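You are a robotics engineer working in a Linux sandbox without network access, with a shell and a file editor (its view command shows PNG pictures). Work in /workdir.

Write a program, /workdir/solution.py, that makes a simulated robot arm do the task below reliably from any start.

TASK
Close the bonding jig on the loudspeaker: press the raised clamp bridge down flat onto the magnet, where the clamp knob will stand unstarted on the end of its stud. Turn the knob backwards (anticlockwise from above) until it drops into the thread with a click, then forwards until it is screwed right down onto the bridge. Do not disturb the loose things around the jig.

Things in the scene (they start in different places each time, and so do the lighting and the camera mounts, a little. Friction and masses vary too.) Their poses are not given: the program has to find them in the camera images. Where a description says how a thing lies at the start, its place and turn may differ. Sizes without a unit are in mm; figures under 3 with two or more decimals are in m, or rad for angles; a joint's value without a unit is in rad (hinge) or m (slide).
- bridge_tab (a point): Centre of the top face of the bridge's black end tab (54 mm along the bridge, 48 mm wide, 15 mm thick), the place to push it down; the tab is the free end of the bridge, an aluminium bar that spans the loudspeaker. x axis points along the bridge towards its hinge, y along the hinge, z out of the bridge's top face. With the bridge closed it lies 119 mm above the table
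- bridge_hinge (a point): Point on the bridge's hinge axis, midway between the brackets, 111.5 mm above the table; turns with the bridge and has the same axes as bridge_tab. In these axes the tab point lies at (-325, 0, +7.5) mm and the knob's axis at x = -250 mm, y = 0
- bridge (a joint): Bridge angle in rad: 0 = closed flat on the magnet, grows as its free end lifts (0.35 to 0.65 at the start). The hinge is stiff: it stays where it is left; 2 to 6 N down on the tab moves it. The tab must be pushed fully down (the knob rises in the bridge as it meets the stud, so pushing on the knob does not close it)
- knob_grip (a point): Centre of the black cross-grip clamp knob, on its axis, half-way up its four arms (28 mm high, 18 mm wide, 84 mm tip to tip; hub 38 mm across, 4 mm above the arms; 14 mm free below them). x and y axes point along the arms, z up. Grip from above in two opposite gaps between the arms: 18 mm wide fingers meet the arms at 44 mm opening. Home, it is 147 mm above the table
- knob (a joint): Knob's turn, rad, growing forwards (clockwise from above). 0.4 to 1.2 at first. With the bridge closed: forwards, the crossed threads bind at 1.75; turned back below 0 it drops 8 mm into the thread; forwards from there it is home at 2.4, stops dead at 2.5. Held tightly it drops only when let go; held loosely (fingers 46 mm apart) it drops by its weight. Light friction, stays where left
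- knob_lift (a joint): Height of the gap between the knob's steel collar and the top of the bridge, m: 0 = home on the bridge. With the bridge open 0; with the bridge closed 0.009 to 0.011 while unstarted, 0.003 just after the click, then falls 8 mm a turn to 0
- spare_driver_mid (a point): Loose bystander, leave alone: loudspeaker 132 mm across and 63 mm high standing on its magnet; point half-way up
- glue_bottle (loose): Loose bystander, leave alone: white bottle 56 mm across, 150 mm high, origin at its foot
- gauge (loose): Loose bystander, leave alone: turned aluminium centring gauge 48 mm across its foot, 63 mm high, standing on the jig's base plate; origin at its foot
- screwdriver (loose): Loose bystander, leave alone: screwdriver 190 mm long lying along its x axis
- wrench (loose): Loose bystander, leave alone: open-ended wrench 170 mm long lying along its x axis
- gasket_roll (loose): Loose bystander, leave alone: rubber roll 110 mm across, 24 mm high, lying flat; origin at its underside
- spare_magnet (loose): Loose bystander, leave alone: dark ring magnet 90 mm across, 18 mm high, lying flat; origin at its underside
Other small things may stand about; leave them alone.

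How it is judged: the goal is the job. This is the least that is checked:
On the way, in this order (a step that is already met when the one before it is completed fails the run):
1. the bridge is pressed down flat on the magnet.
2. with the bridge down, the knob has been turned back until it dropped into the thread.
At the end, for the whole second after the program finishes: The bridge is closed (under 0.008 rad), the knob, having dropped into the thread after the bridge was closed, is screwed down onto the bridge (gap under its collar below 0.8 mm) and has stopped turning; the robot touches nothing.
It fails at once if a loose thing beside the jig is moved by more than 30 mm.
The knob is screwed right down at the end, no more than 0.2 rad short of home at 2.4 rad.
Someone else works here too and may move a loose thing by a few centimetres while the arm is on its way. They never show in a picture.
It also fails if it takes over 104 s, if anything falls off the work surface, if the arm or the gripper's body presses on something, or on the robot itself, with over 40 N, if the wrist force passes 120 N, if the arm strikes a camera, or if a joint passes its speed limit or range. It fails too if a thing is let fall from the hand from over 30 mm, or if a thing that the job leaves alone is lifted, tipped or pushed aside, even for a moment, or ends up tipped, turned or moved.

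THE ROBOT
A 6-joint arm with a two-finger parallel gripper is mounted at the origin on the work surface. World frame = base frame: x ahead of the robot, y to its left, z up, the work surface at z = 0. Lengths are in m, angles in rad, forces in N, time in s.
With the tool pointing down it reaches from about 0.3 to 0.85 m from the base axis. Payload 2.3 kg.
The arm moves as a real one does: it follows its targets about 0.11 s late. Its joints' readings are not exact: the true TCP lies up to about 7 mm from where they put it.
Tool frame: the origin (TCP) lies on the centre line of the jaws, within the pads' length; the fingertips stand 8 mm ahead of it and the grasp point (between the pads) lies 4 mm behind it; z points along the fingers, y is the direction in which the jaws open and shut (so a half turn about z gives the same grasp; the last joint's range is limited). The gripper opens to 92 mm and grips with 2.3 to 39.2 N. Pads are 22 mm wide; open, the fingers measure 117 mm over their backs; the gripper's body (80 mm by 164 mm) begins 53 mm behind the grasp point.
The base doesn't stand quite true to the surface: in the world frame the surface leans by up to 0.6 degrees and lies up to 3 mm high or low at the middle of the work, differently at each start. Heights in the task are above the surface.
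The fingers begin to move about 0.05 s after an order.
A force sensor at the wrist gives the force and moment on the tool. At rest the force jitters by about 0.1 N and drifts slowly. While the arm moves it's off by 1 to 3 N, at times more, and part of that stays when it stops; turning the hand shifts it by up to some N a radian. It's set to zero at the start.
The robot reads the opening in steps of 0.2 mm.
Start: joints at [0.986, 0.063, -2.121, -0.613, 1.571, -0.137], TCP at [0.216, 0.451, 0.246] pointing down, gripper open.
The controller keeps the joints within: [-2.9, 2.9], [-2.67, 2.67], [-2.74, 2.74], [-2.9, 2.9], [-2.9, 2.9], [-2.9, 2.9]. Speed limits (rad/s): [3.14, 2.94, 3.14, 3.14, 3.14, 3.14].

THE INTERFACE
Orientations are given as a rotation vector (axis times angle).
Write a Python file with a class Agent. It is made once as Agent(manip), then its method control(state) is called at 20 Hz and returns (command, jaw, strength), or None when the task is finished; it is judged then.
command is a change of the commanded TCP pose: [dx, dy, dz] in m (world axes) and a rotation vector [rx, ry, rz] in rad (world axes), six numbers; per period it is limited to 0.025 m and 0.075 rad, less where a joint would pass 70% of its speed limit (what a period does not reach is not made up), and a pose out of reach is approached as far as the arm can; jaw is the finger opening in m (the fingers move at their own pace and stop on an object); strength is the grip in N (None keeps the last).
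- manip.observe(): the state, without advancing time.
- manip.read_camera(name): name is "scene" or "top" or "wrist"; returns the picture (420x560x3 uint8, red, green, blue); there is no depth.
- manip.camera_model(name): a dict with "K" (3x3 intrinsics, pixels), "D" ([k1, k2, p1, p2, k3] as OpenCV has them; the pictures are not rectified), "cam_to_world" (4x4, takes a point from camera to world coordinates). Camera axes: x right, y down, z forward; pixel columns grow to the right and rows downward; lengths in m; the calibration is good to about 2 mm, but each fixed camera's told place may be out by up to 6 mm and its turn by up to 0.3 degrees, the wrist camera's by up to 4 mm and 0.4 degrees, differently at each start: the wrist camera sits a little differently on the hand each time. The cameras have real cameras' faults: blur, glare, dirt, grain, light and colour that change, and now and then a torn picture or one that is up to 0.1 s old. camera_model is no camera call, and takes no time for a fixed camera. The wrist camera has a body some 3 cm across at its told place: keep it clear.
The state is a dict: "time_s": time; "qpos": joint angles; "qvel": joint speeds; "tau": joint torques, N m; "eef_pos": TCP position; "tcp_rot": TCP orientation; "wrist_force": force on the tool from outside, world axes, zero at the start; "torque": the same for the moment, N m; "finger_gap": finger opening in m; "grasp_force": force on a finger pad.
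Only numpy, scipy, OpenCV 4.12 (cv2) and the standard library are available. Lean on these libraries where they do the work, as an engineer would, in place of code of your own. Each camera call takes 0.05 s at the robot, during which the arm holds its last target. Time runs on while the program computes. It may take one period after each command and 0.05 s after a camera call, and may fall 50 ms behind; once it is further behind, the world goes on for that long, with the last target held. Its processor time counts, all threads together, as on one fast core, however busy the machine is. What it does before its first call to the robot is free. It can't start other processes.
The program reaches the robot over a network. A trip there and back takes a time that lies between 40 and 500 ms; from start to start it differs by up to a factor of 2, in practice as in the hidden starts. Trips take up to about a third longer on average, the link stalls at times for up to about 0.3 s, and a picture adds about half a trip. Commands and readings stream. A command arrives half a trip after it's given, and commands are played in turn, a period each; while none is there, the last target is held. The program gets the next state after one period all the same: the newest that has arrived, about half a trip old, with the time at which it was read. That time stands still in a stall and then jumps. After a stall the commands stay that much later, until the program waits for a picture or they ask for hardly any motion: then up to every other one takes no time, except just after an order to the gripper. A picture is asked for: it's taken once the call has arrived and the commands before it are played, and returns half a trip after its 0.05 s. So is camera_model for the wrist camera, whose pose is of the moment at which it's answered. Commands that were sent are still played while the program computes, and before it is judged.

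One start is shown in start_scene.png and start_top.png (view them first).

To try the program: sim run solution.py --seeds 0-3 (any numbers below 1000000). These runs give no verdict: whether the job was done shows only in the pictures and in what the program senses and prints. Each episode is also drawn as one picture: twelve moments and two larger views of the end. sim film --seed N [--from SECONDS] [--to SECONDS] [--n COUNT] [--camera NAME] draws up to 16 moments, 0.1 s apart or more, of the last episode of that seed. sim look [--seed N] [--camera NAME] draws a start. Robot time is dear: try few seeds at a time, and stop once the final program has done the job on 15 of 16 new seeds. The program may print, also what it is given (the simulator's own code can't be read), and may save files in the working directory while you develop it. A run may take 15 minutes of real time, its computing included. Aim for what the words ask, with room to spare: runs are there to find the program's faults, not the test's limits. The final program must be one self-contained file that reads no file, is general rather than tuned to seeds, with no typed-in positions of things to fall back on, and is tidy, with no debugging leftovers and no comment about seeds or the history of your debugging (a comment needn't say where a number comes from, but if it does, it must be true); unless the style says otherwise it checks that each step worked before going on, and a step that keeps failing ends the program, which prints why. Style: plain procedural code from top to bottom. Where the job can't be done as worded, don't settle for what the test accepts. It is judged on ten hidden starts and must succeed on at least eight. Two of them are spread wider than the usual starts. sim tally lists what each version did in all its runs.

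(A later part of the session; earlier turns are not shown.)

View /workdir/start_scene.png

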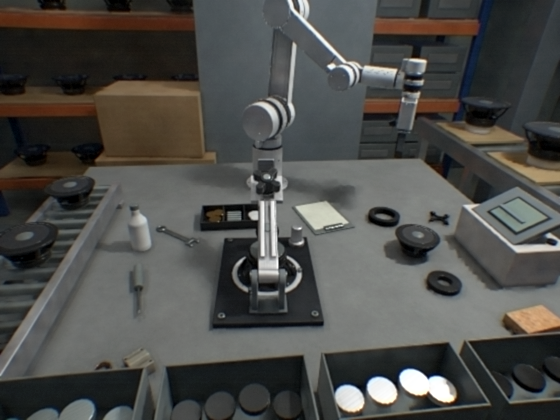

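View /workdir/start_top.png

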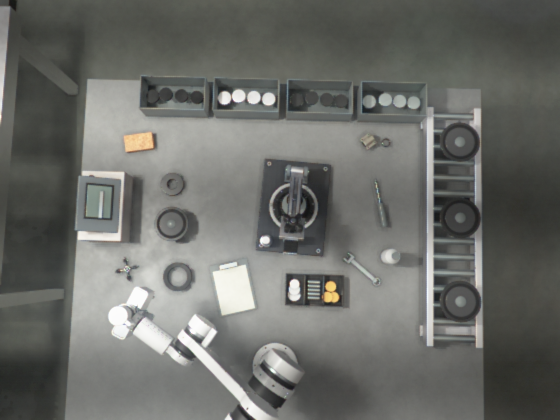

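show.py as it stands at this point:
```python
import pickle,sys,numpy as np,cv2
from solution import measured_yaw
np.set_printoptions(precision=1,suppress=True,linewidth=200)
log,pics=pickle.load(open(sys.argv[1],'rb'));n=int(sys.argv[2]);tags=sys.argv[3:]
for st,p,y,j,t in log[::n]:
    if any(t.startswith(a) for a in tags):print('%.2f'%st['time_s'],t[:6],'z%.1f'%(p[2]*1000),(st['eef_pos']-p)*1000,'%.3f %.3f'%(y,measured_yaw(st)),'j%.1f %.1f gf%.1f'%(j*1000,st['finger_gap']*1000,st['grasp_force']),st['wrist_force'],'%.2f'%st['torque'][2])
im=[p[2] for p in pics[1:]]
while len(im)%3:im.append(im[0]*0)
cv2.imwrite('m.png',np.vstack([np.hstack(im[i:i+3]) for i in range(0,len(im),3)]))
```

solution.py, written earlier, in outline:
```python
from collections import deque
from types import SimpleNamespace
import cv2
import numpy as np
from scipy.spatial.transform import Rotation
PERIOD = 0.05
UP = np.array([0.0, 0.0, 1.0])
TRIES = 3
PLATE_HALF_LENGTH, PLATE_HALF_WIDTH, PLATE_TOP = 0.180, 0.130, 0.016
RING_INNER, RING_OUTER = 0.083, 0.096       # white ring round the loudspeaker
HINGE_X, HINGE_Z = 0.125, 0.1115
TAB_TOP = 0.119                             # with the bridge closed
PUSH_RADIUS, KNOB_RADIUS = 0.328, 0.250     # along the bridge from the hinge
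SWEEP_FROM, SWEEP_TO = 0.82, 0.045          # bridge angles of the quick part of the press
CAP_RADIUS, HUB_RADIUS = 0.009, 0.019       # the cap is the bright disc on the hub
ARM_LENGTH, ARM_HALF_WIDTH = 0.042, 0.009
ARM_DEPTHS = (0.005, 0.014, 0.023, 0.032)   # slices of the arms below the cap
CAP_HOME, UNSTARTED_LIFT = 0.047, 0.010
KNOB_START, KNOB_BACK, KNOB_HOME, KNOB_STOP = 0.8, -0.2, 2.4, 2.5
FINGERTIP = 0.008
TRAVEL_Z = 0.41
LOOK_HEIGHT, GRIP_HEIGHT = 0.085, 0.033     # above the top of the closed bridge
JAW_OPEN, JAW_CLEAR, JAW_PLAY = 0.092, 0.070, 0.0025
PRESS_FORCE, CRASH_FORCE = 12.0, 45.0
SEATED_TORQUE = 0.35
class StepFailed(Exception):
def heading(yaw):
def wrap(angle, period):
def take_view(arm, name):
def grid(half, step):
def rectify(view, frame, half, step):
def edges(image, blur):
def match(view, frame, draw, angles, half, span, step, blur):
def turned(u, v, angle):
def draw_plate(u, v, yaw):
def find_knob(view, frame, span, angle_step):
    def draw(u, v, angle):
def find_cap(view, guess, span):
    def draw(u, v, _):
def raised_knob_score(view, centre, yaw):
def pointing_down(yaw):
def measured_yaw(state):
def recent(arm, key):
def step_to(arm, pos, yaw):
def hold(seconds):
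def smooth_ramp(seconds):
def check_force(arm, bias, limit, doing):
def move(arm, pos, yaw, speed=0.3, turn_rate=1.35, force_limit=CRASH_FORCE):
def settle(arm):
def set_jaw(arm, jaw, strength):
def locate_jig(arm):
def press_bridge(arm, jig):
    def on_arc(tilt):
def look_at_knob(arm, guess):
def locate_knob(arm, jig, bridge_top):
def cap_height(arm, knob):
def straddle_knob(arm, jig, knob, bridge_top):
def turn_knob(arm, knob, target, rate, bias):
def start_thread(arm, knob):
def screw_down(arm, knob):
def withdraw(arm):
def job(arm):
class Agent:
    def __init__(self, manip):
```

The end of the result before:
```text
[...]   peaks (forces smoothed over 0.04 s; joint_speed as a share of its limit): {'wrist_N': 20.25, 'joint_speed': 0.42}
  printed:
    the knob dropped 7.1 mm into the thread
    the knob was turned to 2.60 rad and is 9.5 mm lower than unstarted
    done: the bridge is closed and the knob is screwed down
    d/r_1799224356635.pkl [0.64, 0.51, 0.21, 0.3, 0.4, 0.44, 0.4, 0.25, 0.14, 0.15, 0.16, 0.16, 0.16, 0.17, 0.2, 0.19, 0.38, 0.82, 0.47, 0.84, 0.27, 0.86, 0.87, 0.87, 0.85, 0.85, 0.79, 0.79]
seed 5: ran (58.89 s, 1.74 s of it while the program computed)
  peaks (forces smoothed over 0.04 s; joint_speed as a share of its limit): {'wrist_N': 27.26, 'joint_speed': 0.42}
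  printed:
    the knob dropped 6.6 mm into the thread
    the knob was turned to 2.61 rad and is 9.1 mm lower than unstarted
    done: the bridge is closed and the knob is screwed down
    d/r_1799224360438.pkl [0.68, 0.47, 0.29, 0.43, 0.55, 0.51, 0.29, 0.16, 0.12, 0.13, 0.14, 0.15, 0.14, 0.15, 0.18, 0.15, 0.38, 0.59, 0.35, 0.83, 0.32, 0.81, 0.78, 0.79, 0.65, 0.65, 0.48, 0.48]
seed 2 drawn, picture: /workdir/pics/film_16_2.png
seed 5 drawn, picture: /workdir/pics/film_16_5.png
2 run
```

```bash
cd /workdir; python3 show.py d/r_1799224360438.pkl 3 strad start screw with
```

View /workdir/m.png

```text
31.82 stradd z206.1 [0.3 0.4 0.8] 1.541 1.546 j70.0 91.7 gf0.0 [-0.4 -0.6 -0.1] 0.02
31.98 stradd z206.1 [0.3 0.3 0.8] 1.514 1.546 j70.0 86.5 gf0.0 [-0.5 -0.7 -0.1] 0.02
32.12 stradd z206.1 [0.5 0.2 0.8] 1.449 1.538 j70.0 71.5 gf0.0 [-0.5 -0.7 -0.2] 0.01
32.28 stradd z206.1 [ 0.8 -0.   0.8] 1.343 1.501 j70.0 70.1 gf0.0 [-0.  -0.6 -0.1] 0.03
32.43 stradd z206.1 [ 1.2 -0.3  0.9] 1.198 1.429 j70.0 70.1 gf0.0 [-0.1  0.1  0.2] 0.00
32.56 stradd z206.1 [ 1.6 -0.7  1.1] 1.022 1.337 j70.0 70.1 gf0.0 [-0.4 -0.1  0.2] 0.00
32.73 stradd z206.1 [ 2.  -1.   1.4] 0.827 1.180 j70.0 70.1 gf0.0 [ 0.  -0.3 -0.9] 0.03
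32.88 stradd z206.1 [ 1.8 -1.4  1.2] 0.627 1.005 j70.0 70.1 gf0.0 [ 0.3 -0.2 -0.4] -0.01
33.02 stradd z206.1 [ 1.8 -1.5  1.1] 0.437 0.811 j70.0 70.1 gf0.0 [ 0.2  0.  -0. ] 0.02
33.18 stradd z206.1 [ 1.6 -1.3  1.1] 0.270 0.602 j70.0 70.1 gf0.0 [ 1.3 -0.1 -0.3] -0.00
33.33 stradd z206.1 [ 1.5 -1.2  1.1] 0.137 0.415 j70.0 70.1 gf0.0 [1.1 0.1 0.3] -0.02
33.48 stradd z206.1 [ 1.3 -1.   1. ] 0.045 0.261 j70.0 70.1 gf0.0 [ 1.4 -0.6  0. ] -0.03
33.63 stradd z206.1 [ 1.1 -0.9  1.1] -0.006 0.125 j70.0 70.1 gf0.0 [ 2.  -0.6  0.2] -0.03
33.76 stradd z206.1 [ 1.  -0.7  1.1] -0.024 0.050 j70.0 70.1 gf0.0 [ 2.4 -1.   0.1] -0.05
33.93 stradd z206.1 [ 0.9 -0.6  1.2] -0.025 -0.009 j70.0 70.1 gf0.0 [ 2.2 -1.1  0.1] -0.05
34.08 stradd z205.9 [ 0.5 -0.2  1.2] -0.025 -0.024 j70.0 70.1 gf0.0 [ 1.9 -0.4  0.3] -0.06
34.23 stradd z204.9 [0.3 0.2 2. ] -0.025 -0.026 j70.0 70.1 gf0.0 [ 2.1 -0.5  0.3] -0.06
34.38 stradd z203.0 [0.4 0.3 4. ] -0.025 -0.026 j70.0 70.1 gf0.0 [ 2.1 -0.6  0.2] -0.05
34.52 stradd z199.9 [0.5 0.4 6.7] -0.025 -0.025 j70.0 70.1 gf0.0 [ 2.1 -0.6  0.2] -0.05
34.67 stradd z195.7 [0.4 0.4 8.6] -0.025 -0.025 j70.0 70.1 gf0.0 [ 1.8 -0.5 -0. ] -0.05
34.83 stradd z190.7 [0.3 0.4 9.9] -0.025 -0.026 j70.0 70.1 gf0.0 [ 2.3 -0.9  0. ] -0.06
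34.98 stradd z185.1 [ 0.3  0.4 11.6] -0.025 -0.025 j70.0 70.1 gf0.0 [ 2.  -0.1 -0. ] -0.07
35.13 stradd z179.1 [ 0.3  0.4 12.1] -0.025 -0.026 j70.0 70.1 gf0.0 [ 2.  -0.4 -0.2] -0.04
35.28 stradd z173.3 [ 0.2  0.4 12.3] -0.025 -0.026 j70.0 70.1 gf0.0 [ 2.1 -0.9 -0.1] -0.04
35.43 stradd z167.8 [ 0.2  0.4 11.8] -0.025 -0.026 j70.0 70.1 gf0.0 [ 2.2 -0.5  0.1] -0.04
35.58 stradd z163.0 [ 0.2  0.4 11. ] -0.025 -0.025 j70.0 70.1 gf0.0 [ 1.4 -0.8  0.4] -0.05
35.73 stradd z159.2 [0.2 0.4 9.4] -0.025 -0.025 j70.0 70.1 gf0.0 [ 1.9 -0.4  0.6] -0.05
35.88 stradd z156.5 [0.2 0.4 7.4] -0.025 -0.026 j70.0 70.1 gf0.0 [ 1.8 -0.5 -0.2] -0.05
36.02 stradd z154.9 [0.2 0.4 5.1] -0.025 -0.025 j70.0 70.1 gf0.0 [ 2.5 -0.3 -0.3] -0.06
36.17 stradd z154.2 [0.2 0.3 3.1] -0.025 -0.026 j70.0 70.1 gf0.0 [ 2.1 -0.3  0. ] -0.08
36.33 stradd z154.1 [0.3 0.4 1.6] -0.025 -0.025 j70.0 70.1 gf0.0 [ 2.1 -0.3  0.4] -0.07
36.48 stradd z154.1 [0.3 0.4 1. ] -0.025 -0.026 j70.0 70.1 gf0.0 [ 2.1 -0.6  0.2] -0.06
36.63 stradd z154.1 [0.6 0.7 0.9] -0.025 -0.026 j70.0 70.1 gf0.0 [ 2.1 -0.7  0.1] -0.06
36.78 stradd z154.1 [0.7 0.7 0.9] -0.025 -0.025 j0.0 70.1 gf0.0 [ 2.1 -0.6  0.1] -0.05
36.92 stradd z154.1 [0.4 0.8 0.7] -0.025 -0.025 j0.0 67.9 gf0.0 [ 2.2 -0.7  0.2] -0.07
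37.08 stradd z154.1 [0.1 0.8 0.5] -0.025 -0.025 j0.0 50.4 gf0.0 [ 2.1 -0.8 -0.1] -0.06
37.19 stradd z154.1 [0.2 0.5 0.5] -0.025 -0.025 j0.0 45.1 gf4.3 [ 2.8 -1.8 -0.8] -0.07
37.19 start_ z154.1 [0.2 0.5 0.5] -0.025 -0.025 j70.0 45.1 gf4.3 [ 2.8 -1.8 -0.8] -0.07
37.52 start_ z154.1 [0.1 0.5 0.5] -0.025 -0.025 j70.0 45.1 gf4.2 [ 2.7 -0.8 -0.7] -0.07
37.66 start_ z154.1 [0.2 0.4 0.5] -0.025 -0.025 j70.0 49.9 gf0.0 [ 2.  -0.7 -0.1] -0.06
37.81 start_ z154.1 [0.2 0.3 0.5] -0.025 -0.025 j70.0 67.2 gf0.0 [ 2.  -0.6 -0.2] -0.06
37.98 start_ z154.1 [0.2 0.3 0.7] -0.025 -0.025 j70.0 69.9 gf0.0 [ 2.3 -0.6 -0. ] -0.06
38.12 start_ z154.1 [0.2 0.2 0.7] -0.025 -0.026 j47.6 70.1 gf0.0 [ 2.  -0.7 -0.1] -0.06
39.00 start_ z154.1 [0.2 0.2 0.7] -0.025 -0.026 j47.6 70.1 gf0.0 [ 2.  -0.6 -0.2] -0.05
39.15 start_ z154.1 [0.2 0.2 0.7] -0.025 -0.025 j47.6 59.0 gf0.0 [ 2.  -0.6 -0.2] -0.05
39.31 start_ z154.1 [0.2 0.2 0.7] -0.025 -0.026 j47.6 48.2 gf0.0 [ 2.1 -0.6 -0.2] -0.05
39.44 start_ z154.1 [0.2 0.2 0.7] -0.025 -0.025 j47.6 47.7 gf0.0 [ 2.1 -0.6 -0.1] -0.06
39.60 start_ z154.1 [0.2 0.2 0.7] 0.025 -0.025 j47.6 47.7 gf0.0 [ 2.  -0.6 -0.1] -0.04
39.75 start_ z154.1 [0.2 0.2 0.7] 0.100 -0.021 j47.6 47.7 gf0.0 [ 1.6 -0.4 -0. ] -0.05
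39.89 start_ z154.1 [0.2 0.3 0.7] 0.175 0.032 j47.6 47.7 gf0.7 [ 3.4 -0.4 -0.2] -0.09
40.03 start_ z154.1 [0.2 0.3 0.7] 0.250 0.101 j47.6 47.7 gf0.8 [ 3.  -0.2  0.4] -0.10
40.20 start_ z154.1 [0.3 0.3 0.8] 0.325 0.184 j47.6 47.7 gf0.9 [ 2.8 -0.5  0.5] -0.08
40.35 start_ z154.1 [0.3 0.3 0.8] 0.400 0.259 j47.6 47.7 gf1.0 [ 2.3 -0.3  0.8] -0.08
40.48 start_ z154.1 [0.3 0.3 0.9] 0.475 0.325 j47.6 47.7 gf1.1 [ 2.  -0.1  1. ] -0.07
40.65 start_ z154.1 [0.3 0.3 0.9] 0.550 0.409 j47.6 47.7 gf1.0 [2.4 0.6 0.9] -0.07
40.81 start_ z154.1 [0.4 0.3 1. ] 0.625 0.488 j47.6 47.7 gf1.1 [ 1.9 -0.   1.6] -0.06
40.96 start_ z154.1 [0.4 0.3 1. ] 0.700 0.563 j47.6 47.7 gf1.2 [ 2.2 -0.2  1.7] -0.08
41.11 start_ z154.1 [0.4 0.3 1.1] 0.775 0.638 j47.6 47.7 gf1.2 [1.2 0.7 2.4] -0.08
41.25 start_ z154.1 [0.4 0.3 1. ] 0.850 0.709 j47.6 47.7 gf0.9 [1.8 0.5 0.8] -0.08
41.40 start_ z154.1 [0.4 0.3 1. ] 0.911 0.784 j47.6 47.7 gf0.5 [ 1.5  0.7 -0.3] -0.04
41.55 start_ z154.1 [0.3 0.3 1. ] 0.911 0.859 j47.6 47.7 gf0.3 [ 0.6 -0.1 -0.4] -0.03
41.70 start_ z154.1 [0.3 0.3 1. ] 0.911 0.905 j47.6 47.7 gf0.9 [ 0.3  0.1 -0.2] -0.03
41.86 start_ z154.1 [0.3 0.4 1. ] 0.911 0.910 j70.0 47.7 gf0.8 [0.6 0.2 0.4] -0.04
42.01 start_ z154.1 [0.3 0.4 0.9] 0.911 0.910 j70.0 47.7 gf0.8 [0.7 0.2 0.5] -0.04
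42.15 start_ z154.1 [0.2 0.3 0.8] 0.911 0.911 j70.0 56.8 gf0.0 [ 0.4 -0.2  0.2] 0.00
42.30 start_ z154.1 [0.2 0.3 0.8] 0.911 0.911 j70.0 69.2 gf0.0 [ 0.4 -0.2  0.1] -0.00
42.44 start_ z154.1 [0.2 0.3 0.8] 0.911 0.911 j70.0 69.9 gf0.0 [ 0.3 -0.3  0.1] -0.00
43.40 screw_ z154.1 [0.4 0.3 1. ] 0.911 0.910 j47.6 70.1 gf0.0 [ 0.1 -0.2  0.2] 0.01
43.54 screw_ z154.1 [0.4 0.3 0.9] 0.911 0.910 j47.6 68.4 gf0.0 [ 0.2 -0.3  0.3] 0.02
43.69 screw_ z154.1 [0.4 0.4 0.9] 0.911 0.911 j47.6 51.9 gf0.0 [ 0.2 -0.3  0.2] -0.01
43.84 screw_ z154.1 [0.4 0.4 1. ] 0.911 0.910 j47.6 47.9 gf0.4 [ 0.1 -0.2  0.1] 0.01
44.00 screw_ z154.1 [0.4 0.4 0.9] 0.886 0.910 j47.6 47.7 gf0.8 [-0.  -0.1  0.1] -0.00
44.14 screw_ z154.1 [0.4 0.4 0.9] 0.811 0.910 j47.6 47.7 gf0.9 [ 0.  -0.1  0.2] -0.02
44.29 screw_ z154.1 [0.4 0.4 1. ] 0.736 0.869 j47.6 47.7 gf0.0 [ 0.8 -0.5  0.3] 0.02
44.42 screw_ z154.1 [0.4 0.3 0.9] 0.661 0.806 j47.6 47.7 gf0.7 [-0.7 -1.   0.2] 0.05
44.59 screw_ z154.1 [0.3 0.4 0.8] 0.586 0.726 j47.6 47.7 gf0.7 [-0.1 -0.6  0.7] 0.04
44.74 screw_ z154.1 [0.3 0.3 0.8] 0.511 0.651 j47.6 47.7 gf0.7 [ 0.1 -1.4 -0.2] 0.07
44.89 screw_ z154.1 [0.3 0.3 0.8] 0.436 0.576 j47.6 47.7 gf0.6 [-0.1 -0.7  0. ] 0.03
45.05 screw_ z154.1 [0.3 0.4 0.7] 0.361 0.497 j47.6 47.7 gf0.6 [ 0.1 -0.5 -0.8] 0.01
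45.19 screw_ z154.1 [0.3 0.3 0.7] 0.286 0.426 j47.6 47.7 gf0.6 [ 0.  -0.6 -0.5] 0.03
45.35 screw_ z154.1 [0.3 0.3 0.7] 0.211 0.347 j47.6 47.7 gf0.6 [ 0.7 -0.7 -0.7] 0.02
45.49 screw_ z154.1 [0.3 0.3 0.7] 0.136 0.276 j47.6 47.7 gf0.6 [ 1.7 -0.4 -0.6] -0.01
45.65 screw_ z154.1 [0.3 0.3 0.7] 0.061 0.197 j47.6 47.7 gf0.6 [ 0.9 -0.5 -1.1] -0.01
45.79 screw_ z154.1 [0.3 0.3 0.6] -0.014 0.126 j47.6 47.7 gf0.6 [ 1.3 -0.3 -1.6] -0.01
45.94 screw_ z154.1 [0.3 0.3 0.6] -0.089 0.051 j47.6 47.7 gf0.6 [ 0.9 -0.  -1. ] -0.02
46.09 screw_ z154.1 [0.3 0.3 0.7] -0.164 -0.024 j47.6 47.7 gf0.6 [ 1.2  0.4 -0.8] -0.01
46.25 screw_ z154.1 [0.2 0.2 0.6] -0.239 -0.104 j47.6 47.7 gf0.6 [ 1.5 -0.4 -0.9] -0.01
46.38 screw_ z154.1 [0.2 0.2 0.6] -0.314 -0.170 j47.6 47.7 gf0.6 [ 1.4 -0.1 -1. ] -0.04
46.54 screw_ z154.1 [0.2 0.2 0.6] -0.389 -0.250 j47.6 47.7 gf0.6 [ 1.2  0.4 -0.8] -0.05
46.70 screw_ z154.1 [0.2 0.2 0.6] -0.464 -0.329 j47.6 47.7 gf0.6 [ 1.5 -0.2 -1.2] -0.03
46.85 screw_ z154.1 [0.3 0.2 0.6] -0.539 -0.404 j47.6 47.7 gf0.6 [ 1.9 -0.  -1.5] -0.05
46.98 screw_ z154.1 [0.3 0.2 0.6] -0.614 -0.471 j47.6 47.7 gf0.6 [ 1.6 -0.2 -1.4] -0.05
47.15 screw_ z154.1 [0.3 0.2 0.7] -0.689 -0.554 j47.6 47.7 gf0.6 [ 1.9 -0.  -1.4] -0.07
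47.29 screw_ z154.1 [0.2 0.2 0.6] -0.764 -0.625 j47.6 47.7 gf0.7 [ 2.3  0.1 -1.6] -0.08
47.44 screw_ z154.1 [0.1 0.1 0.5] -0.839 -0.700 j47.6 47.7 gf0.7 [ 3.2 -0.1 -1. ] -0.08
47.54 screw_ z154.1 [0.2 0.2 0.5] -0.914 -0.750 j47.6 47.7 gf0.7 [ 2.5 -0.2 -1.2] -0.09
47.74 screw_ z154.1 [0.1 0.1 0.5] -0.989 -0.836 j47.6 47.7 gf0.7 [ 3.2 -0.8 -1.5] -0.09
47.88 screw_ z154.1 [0.1 0.1 0.4] -1.064 -0.897 j47.6 47.7 gf0.7 [ 3.  -0.8 -1.5] -0.09
48.03 screw_ z154.1 [0.  0.1 0.4] -1.139 -0.971 j47.6 47.7 gf0.7 [ 3.2 -1.  -1.2] -0.09
48.19 screw_ z154.1 [0.1 0.1 0.4] -1.214 -1.050 j47.6 47.7 gf0.6 [ 2.3 -1.1 -1.3] -0.10
48.33 screw_ z154.1 [0.1 0.1 0.4] -1.289 -1.117 j47.6 47.7 gf0.6 [ 2.5 -1.2 -0.6] -0.09
48.50 screw_ z154.1 [0.1 0.  0.4] -1.364 -1.204 j47.6 47.7 gf0.6 [ 1.7 -1.5 -1.4] -0.10
48.65 screw_ z154.1 [0.1 0.  0.4] -1.439 -1.279 j47.6 47.7 gf0.6 [ 2.3 -1.6 -1. ] -0.10
48.80 screw_ z154.1 [0.1 0.  0.4] -1.494 -1.354 j47.6 47.7 gf0.6 [ 2.5 -1.9 -1.4] -0.11
48.93 screw_ z154.1 [0.1 0.  0.4] -1.509 -1.421 j47.6 47.7 gf0.6 [ 2.  -2.2 -1.3] -0.10
49.10 screw_ z154.1 [0.1 0.  0.4] -1.524 -1.487 j47.6 47.7 gf0.6 [ 2.1 -1.4 -1.1] -0.10
49.25 screw_ z154.1 [0.2 0.  0.5] -1.539 -1.508 j47.6 47.7 gf0.6 [ 2.4 -1.9 -1.1] -0.10
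49.39 screw_ z154.1 [0.2 0.2 0.5] -1.554 -1.522 j47.6 47.7 gf0.6 [ 2.6 -2.3 -1.2] -0.11
49.54 screw_ z154.1 [0.2 0.3 0.5] -1.569 -1.537 j47.6 47.7 gf0.6 [ 2.5 -2.5 -1.1] -0.14
49.69 screw_ z154.1 [0.2 0.3 0.5] -1.584 -1.552 j47.6 47.7 gf0.6 [ 2.3 -2.3 -1. ] -0.10
49.83 screw_ z154.1 [0.2 0.3 0.6] -1.599 -1.566 j47.6 47.7 gf0.6 [ 2.5 -2.7 -0.6] -0.12
50.00 screw_ z154.1 [0.2 0.4 0.5] -1.614 -1.582 j47.6 47.7 gf0.6 [ 2.6 -2.7 -0.7] -0.13
50.14 screw_ z154.1 [0.2 0.3 0.6] -1.629 -1.597 j47.6 47.7 gf0.6 [ 2.5 -2.8 -1. ] -0.11
50.30 screw_ z154.1 [0.2 0.4 0.7] -1.644 -1.612 j47.6 47.7 gf0.6 [ 2.  -2.7 -0.9] -0.12
50.44 screw_ z154.1 [0.3 0.4 0.8] -1.659 -1.626 j47.6 47.7 gf0.6 [ 2.2 -2.5 -1. ] -0.11
50.58 screw_ z154.1 [0.3 0.4 0.8] -1.674 -1.641 j47.6 47.7 gf0.5 [ 2.4 -2.7 -1.2] -0.12
50.75 screw_ z154.1 [0.3 0.4 0.8] -1.689 -1.657 j47.6 47.7 gf0.5 [ 1.9 -2.7 -1.2] -0.13
50.89 screw_ z154.1 [0.3 0.3 0.8] -1.704 -1.672 j47.6 47.7 gf0.5 [ 1.6 -3.  -1.1] -0.11
51.02 screw_ z154.1 [0.3 0.4 0.8] -1.719 -1.685 j47.6 47.7 gf0.5 [ 1.8 -3.  -1.1] -0.11
51.19 screw_ z154.1 [0.3 0.4 0.8] -1.734 -1.701 j47.6 47.7 gf0.5 [ 1.7 -2.9 -0.7] -0.14
51.34 screw_ z154.1 [0.3 0.3 0.8] -1.749 -1.717 j47.6 47.7 gf0.5 [ 1.7 -2.7 -0.7] -0.11
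51.50 screw_ z154.1 [0.3 0.4 0.8] -1.764 -1.732 j47.6 47.7 gf0.5 [ 1.8 -2.8 -1.4] -0.13
51.64 screw_ z154.1 [0.3 0.3 0.8] -1.779 -1.747 j47.6 47.7 gf0.5 [ 2.  -2.6 -0.6] -0.11
51.80 screw_ z154.1 [0.2 0.3 0.8] -1.794 -1.762 j47.6 47.7 gf0.5 [ 1.7 -2.8 -1. ] -0.11
51.94 screw_ z154.1 [0.3 0.3 0.8] -1.809 -1.777 j47.6 47.7 gf0.5 [ 1.6 -2.7 -0.8] -0.11
52.10 screw_ z154.1 [0.2 0.4 0.8] -1.824 -1.792 j47.6 47.7 gf0.5 [ 1.6 -3.2 -0.5] -0.12
52.23 screw_ z154.1 [0.3 0.4 0.8] -1.839 -1.806 j47.6 47.7 gf0.5 [ 1.4 -3.2 -0.8] -0.12
52.40 screw_ z154.1 [0.3 0.4 0.8] -1.854 -1.822 j47.6 47.7 gf0.5 [ 1.5 -3.2 -0.9] -0.13
52.55 screw_ z154.1 [0.3 0.4 0.8] -1.869 -1.837 j47.6 47.7 gf1.6 [ 1.5 -3.4 -1.3] -0.06
52.69 screw_ z154.1 [0.3 0.4 0.8] -1.884 -1.851 j47.6 47.7 gf4.7 [ 1.9 -3.  -1.5] 0.11
52.84 screw_ z154.1 [0.3 0.4 0.8] -1.899 -1.866 j47.6 47.7 gf8.5 [ 1.8 -3.2 -1.3] 0.36
52.99 screw_ z154.1 [0.2 0.4 0.8] -1.899 -1.880 j47.6 47.7 gf12.7 [ 1.9 -3.3 -2.1] 0.61
53.15 screw_ z154.1 [0.3 0.4 0.8] -1.899 -1.895 j47.6 47.7 gf17.1 [ 2.1 -3.  -1.8] 0.89
53.28 screw_ z154.1 [0.3 0.4 0.8] -1.899 -1.898 j47.6 47.7 gf18.2 [ 2.2 -3.1 -1.7] 0.94
53.44 screw_ z154.1 [0.3 0.4 0.8] -1.899 -1.899 j70.0 47.7 gf18.4 [ 2.3 -3.1 -1.6] 0.95
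53.58 screw_ z154.1 [0.3 0.4 0.8] -1.899 -1.899 j70.0 47.7 gf18.5 [ 2.2 -3.1 -1.6] 0.96
53.75 screw_ z154.1 [0.4 0.4 0.9] -1.899 -1.903 j70.0 64.1 gf0.0 [ 1.4 -3.4  0.3] -0.15
53.90 screw_ z154.1 [0.4 0.4 0.9] -1.899 -1.903 j70.0 69.7 gf0.0 [ 1.5 -3.4  0.4] -0.15
54.00 screw_ z154.1 [0.4 0.4 0.9] -1.899 -1.903 j70.0 69.9 gf0.0 [ 1.4 -3.4  0.4] -0.16
55.15 withdr z154.1 [0.4 0.4 0.9] -1.899 -1.903 j70.0 70.1 gf0.0 [ 1.4 -3.5  0.5] -0.13
55.30 withdr z154.1 [0.4 0.4 0.9] -1.899 -1.903 j70.0 70.1 gf0.0 [ 1.4 -3.4  0.3] -0.15
55.45 withdr z154.2 [0.4 0.4 0.8] -1.899 -1.903 j70.0 70.1 gf0.0 [ 1.5 -3.4  0.5] -0.15
55.60 withdr z155.7 [ 0.4  0.4 -0.6] -1.899 -1.903 j70.0 70.1 gf0.0 [ 1.5 -3.5  0.5] -0.14
55.75 withdr z161.1 [ 0.4  0.4 -6.1] -1.899 -1.903 j70.0 70.1 gf0.0 [ 1.3 -3.4  0.2] -0.13
55.90 withdr z170.9 [ -0.    0.4 -14.6] -1.899 -1.901 j70.0 70.1 gf0.0 [ 1.5 -3.1  0.4] -0.14
56.06 withdr z184.3 [ -0.    0.4 -21.3] -1.899 -1.900 j70.0 70.1 gf0.0 [ 2.  -3.6  0.3] -0.13
56.19 withdr z199.1 [  0.2   0.4 -26.3] -1.899 -1.900 j70.0 70.1 gf0.0 [ 1.4 -3.5 -0.1] -0.15
56.32 withdr z213.2 [  0.4   0.4 -28.9] -1.899 -1.900 j70.0 70.1 gf0.0 [ 1.2 -3.3 -0.2] -0.15
56.50 withdr z224.4 [  0.7   0.4 -21.6] -1.899 -1.900 j70.0 70.1 gf0.0 [ 0.9 -3.   0.2] -0.14
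56.66 withdr z231.3 [  0.7   0.4 -14.4] -1.899 -1.900 j70.0 70.1 gf0.0 [ 0.9 -2.7  0. ] -0.13
56.80 withdr z233.9 [ 0.8  0.3 -6.8] -1.899 -1.900 j70.0 70.1 gf0.0 [ 1.8 -3.6  0.5] -0.15
56.95 withdr z234.1 [ 0.6  0.3 -1.2] -1.899 -1.900 j70.0 70.1 gf0.0 [ 1.5 -3.2  0.1] -0.14
57.11 withdr z234.1 [0.2 0.4 0.4] -1.899 -1.900 j70.0 70.1 gf0.0 [ 1.5 -3.1 -0.1] -0.14
57.24 withdr z234.1 [0.1 0.4 0.3] -1.899 -1.900 j70.0 70.1 gf0.0 [ 1.4 -3.2 -0.1] -0.16
57.40 withdr z234.1 [0.1 0.4 0.3] -1.899 -1.899 j70.0 70.1 gf0.0 [ 1.4 -3.2 -0.1] -0.14
```

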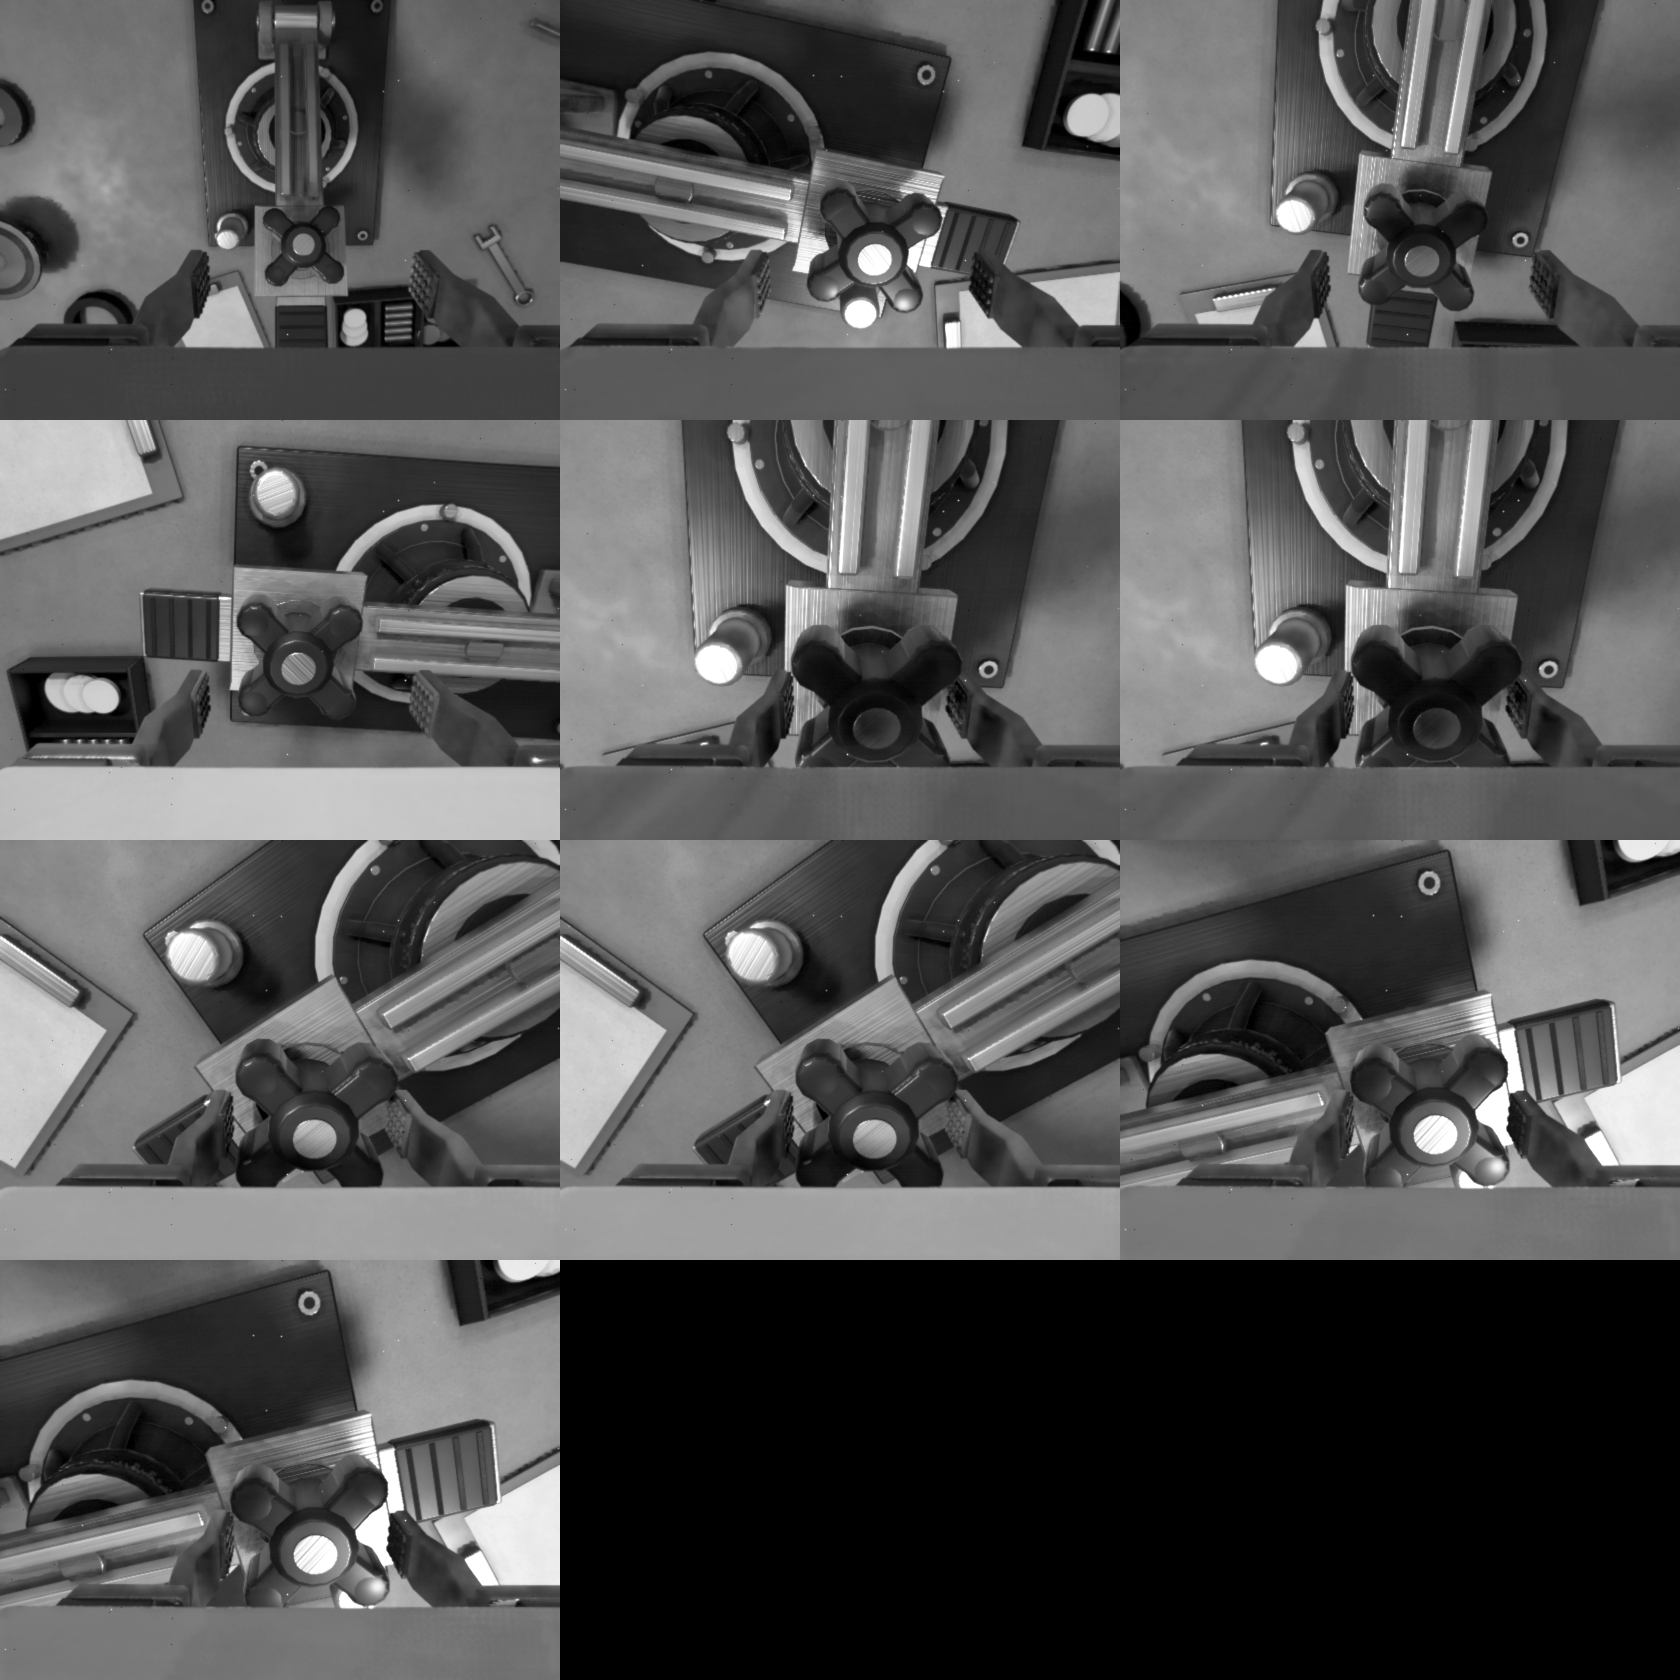

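```bash
cd /workdir; cat > t3.py <<'E'
from solution import *
import glob,pickle
np.set_printoptions(precision=2,suppress=True,linewidth=200)
S=[]
for f in sorted(glob.glob('d/r_*.pkl')):
    log,pics=pickle.load(open(f,'rb'))
    p=[l for l in log if l[4]=='start_thread'][0][1]
    g=p+UP*(-.033+.052)
    S+=[((np.log(q[2].astype('f4')+15),q[3]),g+UP*(.005 if i<3 else 0)) for i,q in enumerate(pics[2:]) if i<3 or i%2]
for blur in (10,15,22):
  for r in (.009,.0095,.010):
    print(blur,r,np.array([match(v,(g,np.eye(3)),lambda u,v,_:np.hypot(u,v)<r,[0],.013,.012,.0002,blur).score for v,g in S]))
cv2.imwrite('m.png',np.vstack([np.hstack([cv2.normalize(rectify(v,(g,np.eye(3)),.025,.0002),None,0,255,cv2.NORM_MINMAX) for v,g in S[i:i+6]]) for i in (0,6)]))
E
python3 t3.py
```

View /workdir/m.png

```text
10 0.009 [0.82 0.84 0.86 0.87 0.85 0.79 0.58 0.84 0.8  0.78 0.65 0.48]
10 0.0095 [0.62 0.68 0.76 0.77 0.66 0.55 0.36 0.68 0.59 0.85 0.4  0.25]
10 0.01 [0.36 0.43 0.48 0.47 0.39 0.35 0.22 0.44 0.31 0.7  0.28 0.29]
15 0.009 [0.88 0.87 0.91 0.9  0.88 0.85 0.52 0.86 0.84 0.84 0.7  0.53]
15 0.0095 [0.77 0.79 0.85 0.85 0.78 0.71 0.41 0.78 0.71 0.89 0.57 0.38]
15 0.01 [0.57 0.62 0.69 0.68 0.59 0.52 0.35 0.62 0.52 0.81 0.47 0.41]
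22 0.009 [0.93 0.91 0.94 0.92 0.92 0.9  0.62 0.9  0.9  0.87 0.76 0.68]
22 0.0095 [0.87 0.87 0.92 0.9  0.87 0.83 0.61 0.87 0.85 0.9  0.71 0.62]
22 0.01 [0.77 0.79 0.83 0.83 0.77 0.73 0.59 0.79 0.77 0.87 0.67 0.6 ]
[ WARN:0@9.791] global loadsave.cpp:1063 imwrite_ Unsupported depth image for selected encoder is fallbacked to CV_8U.
```

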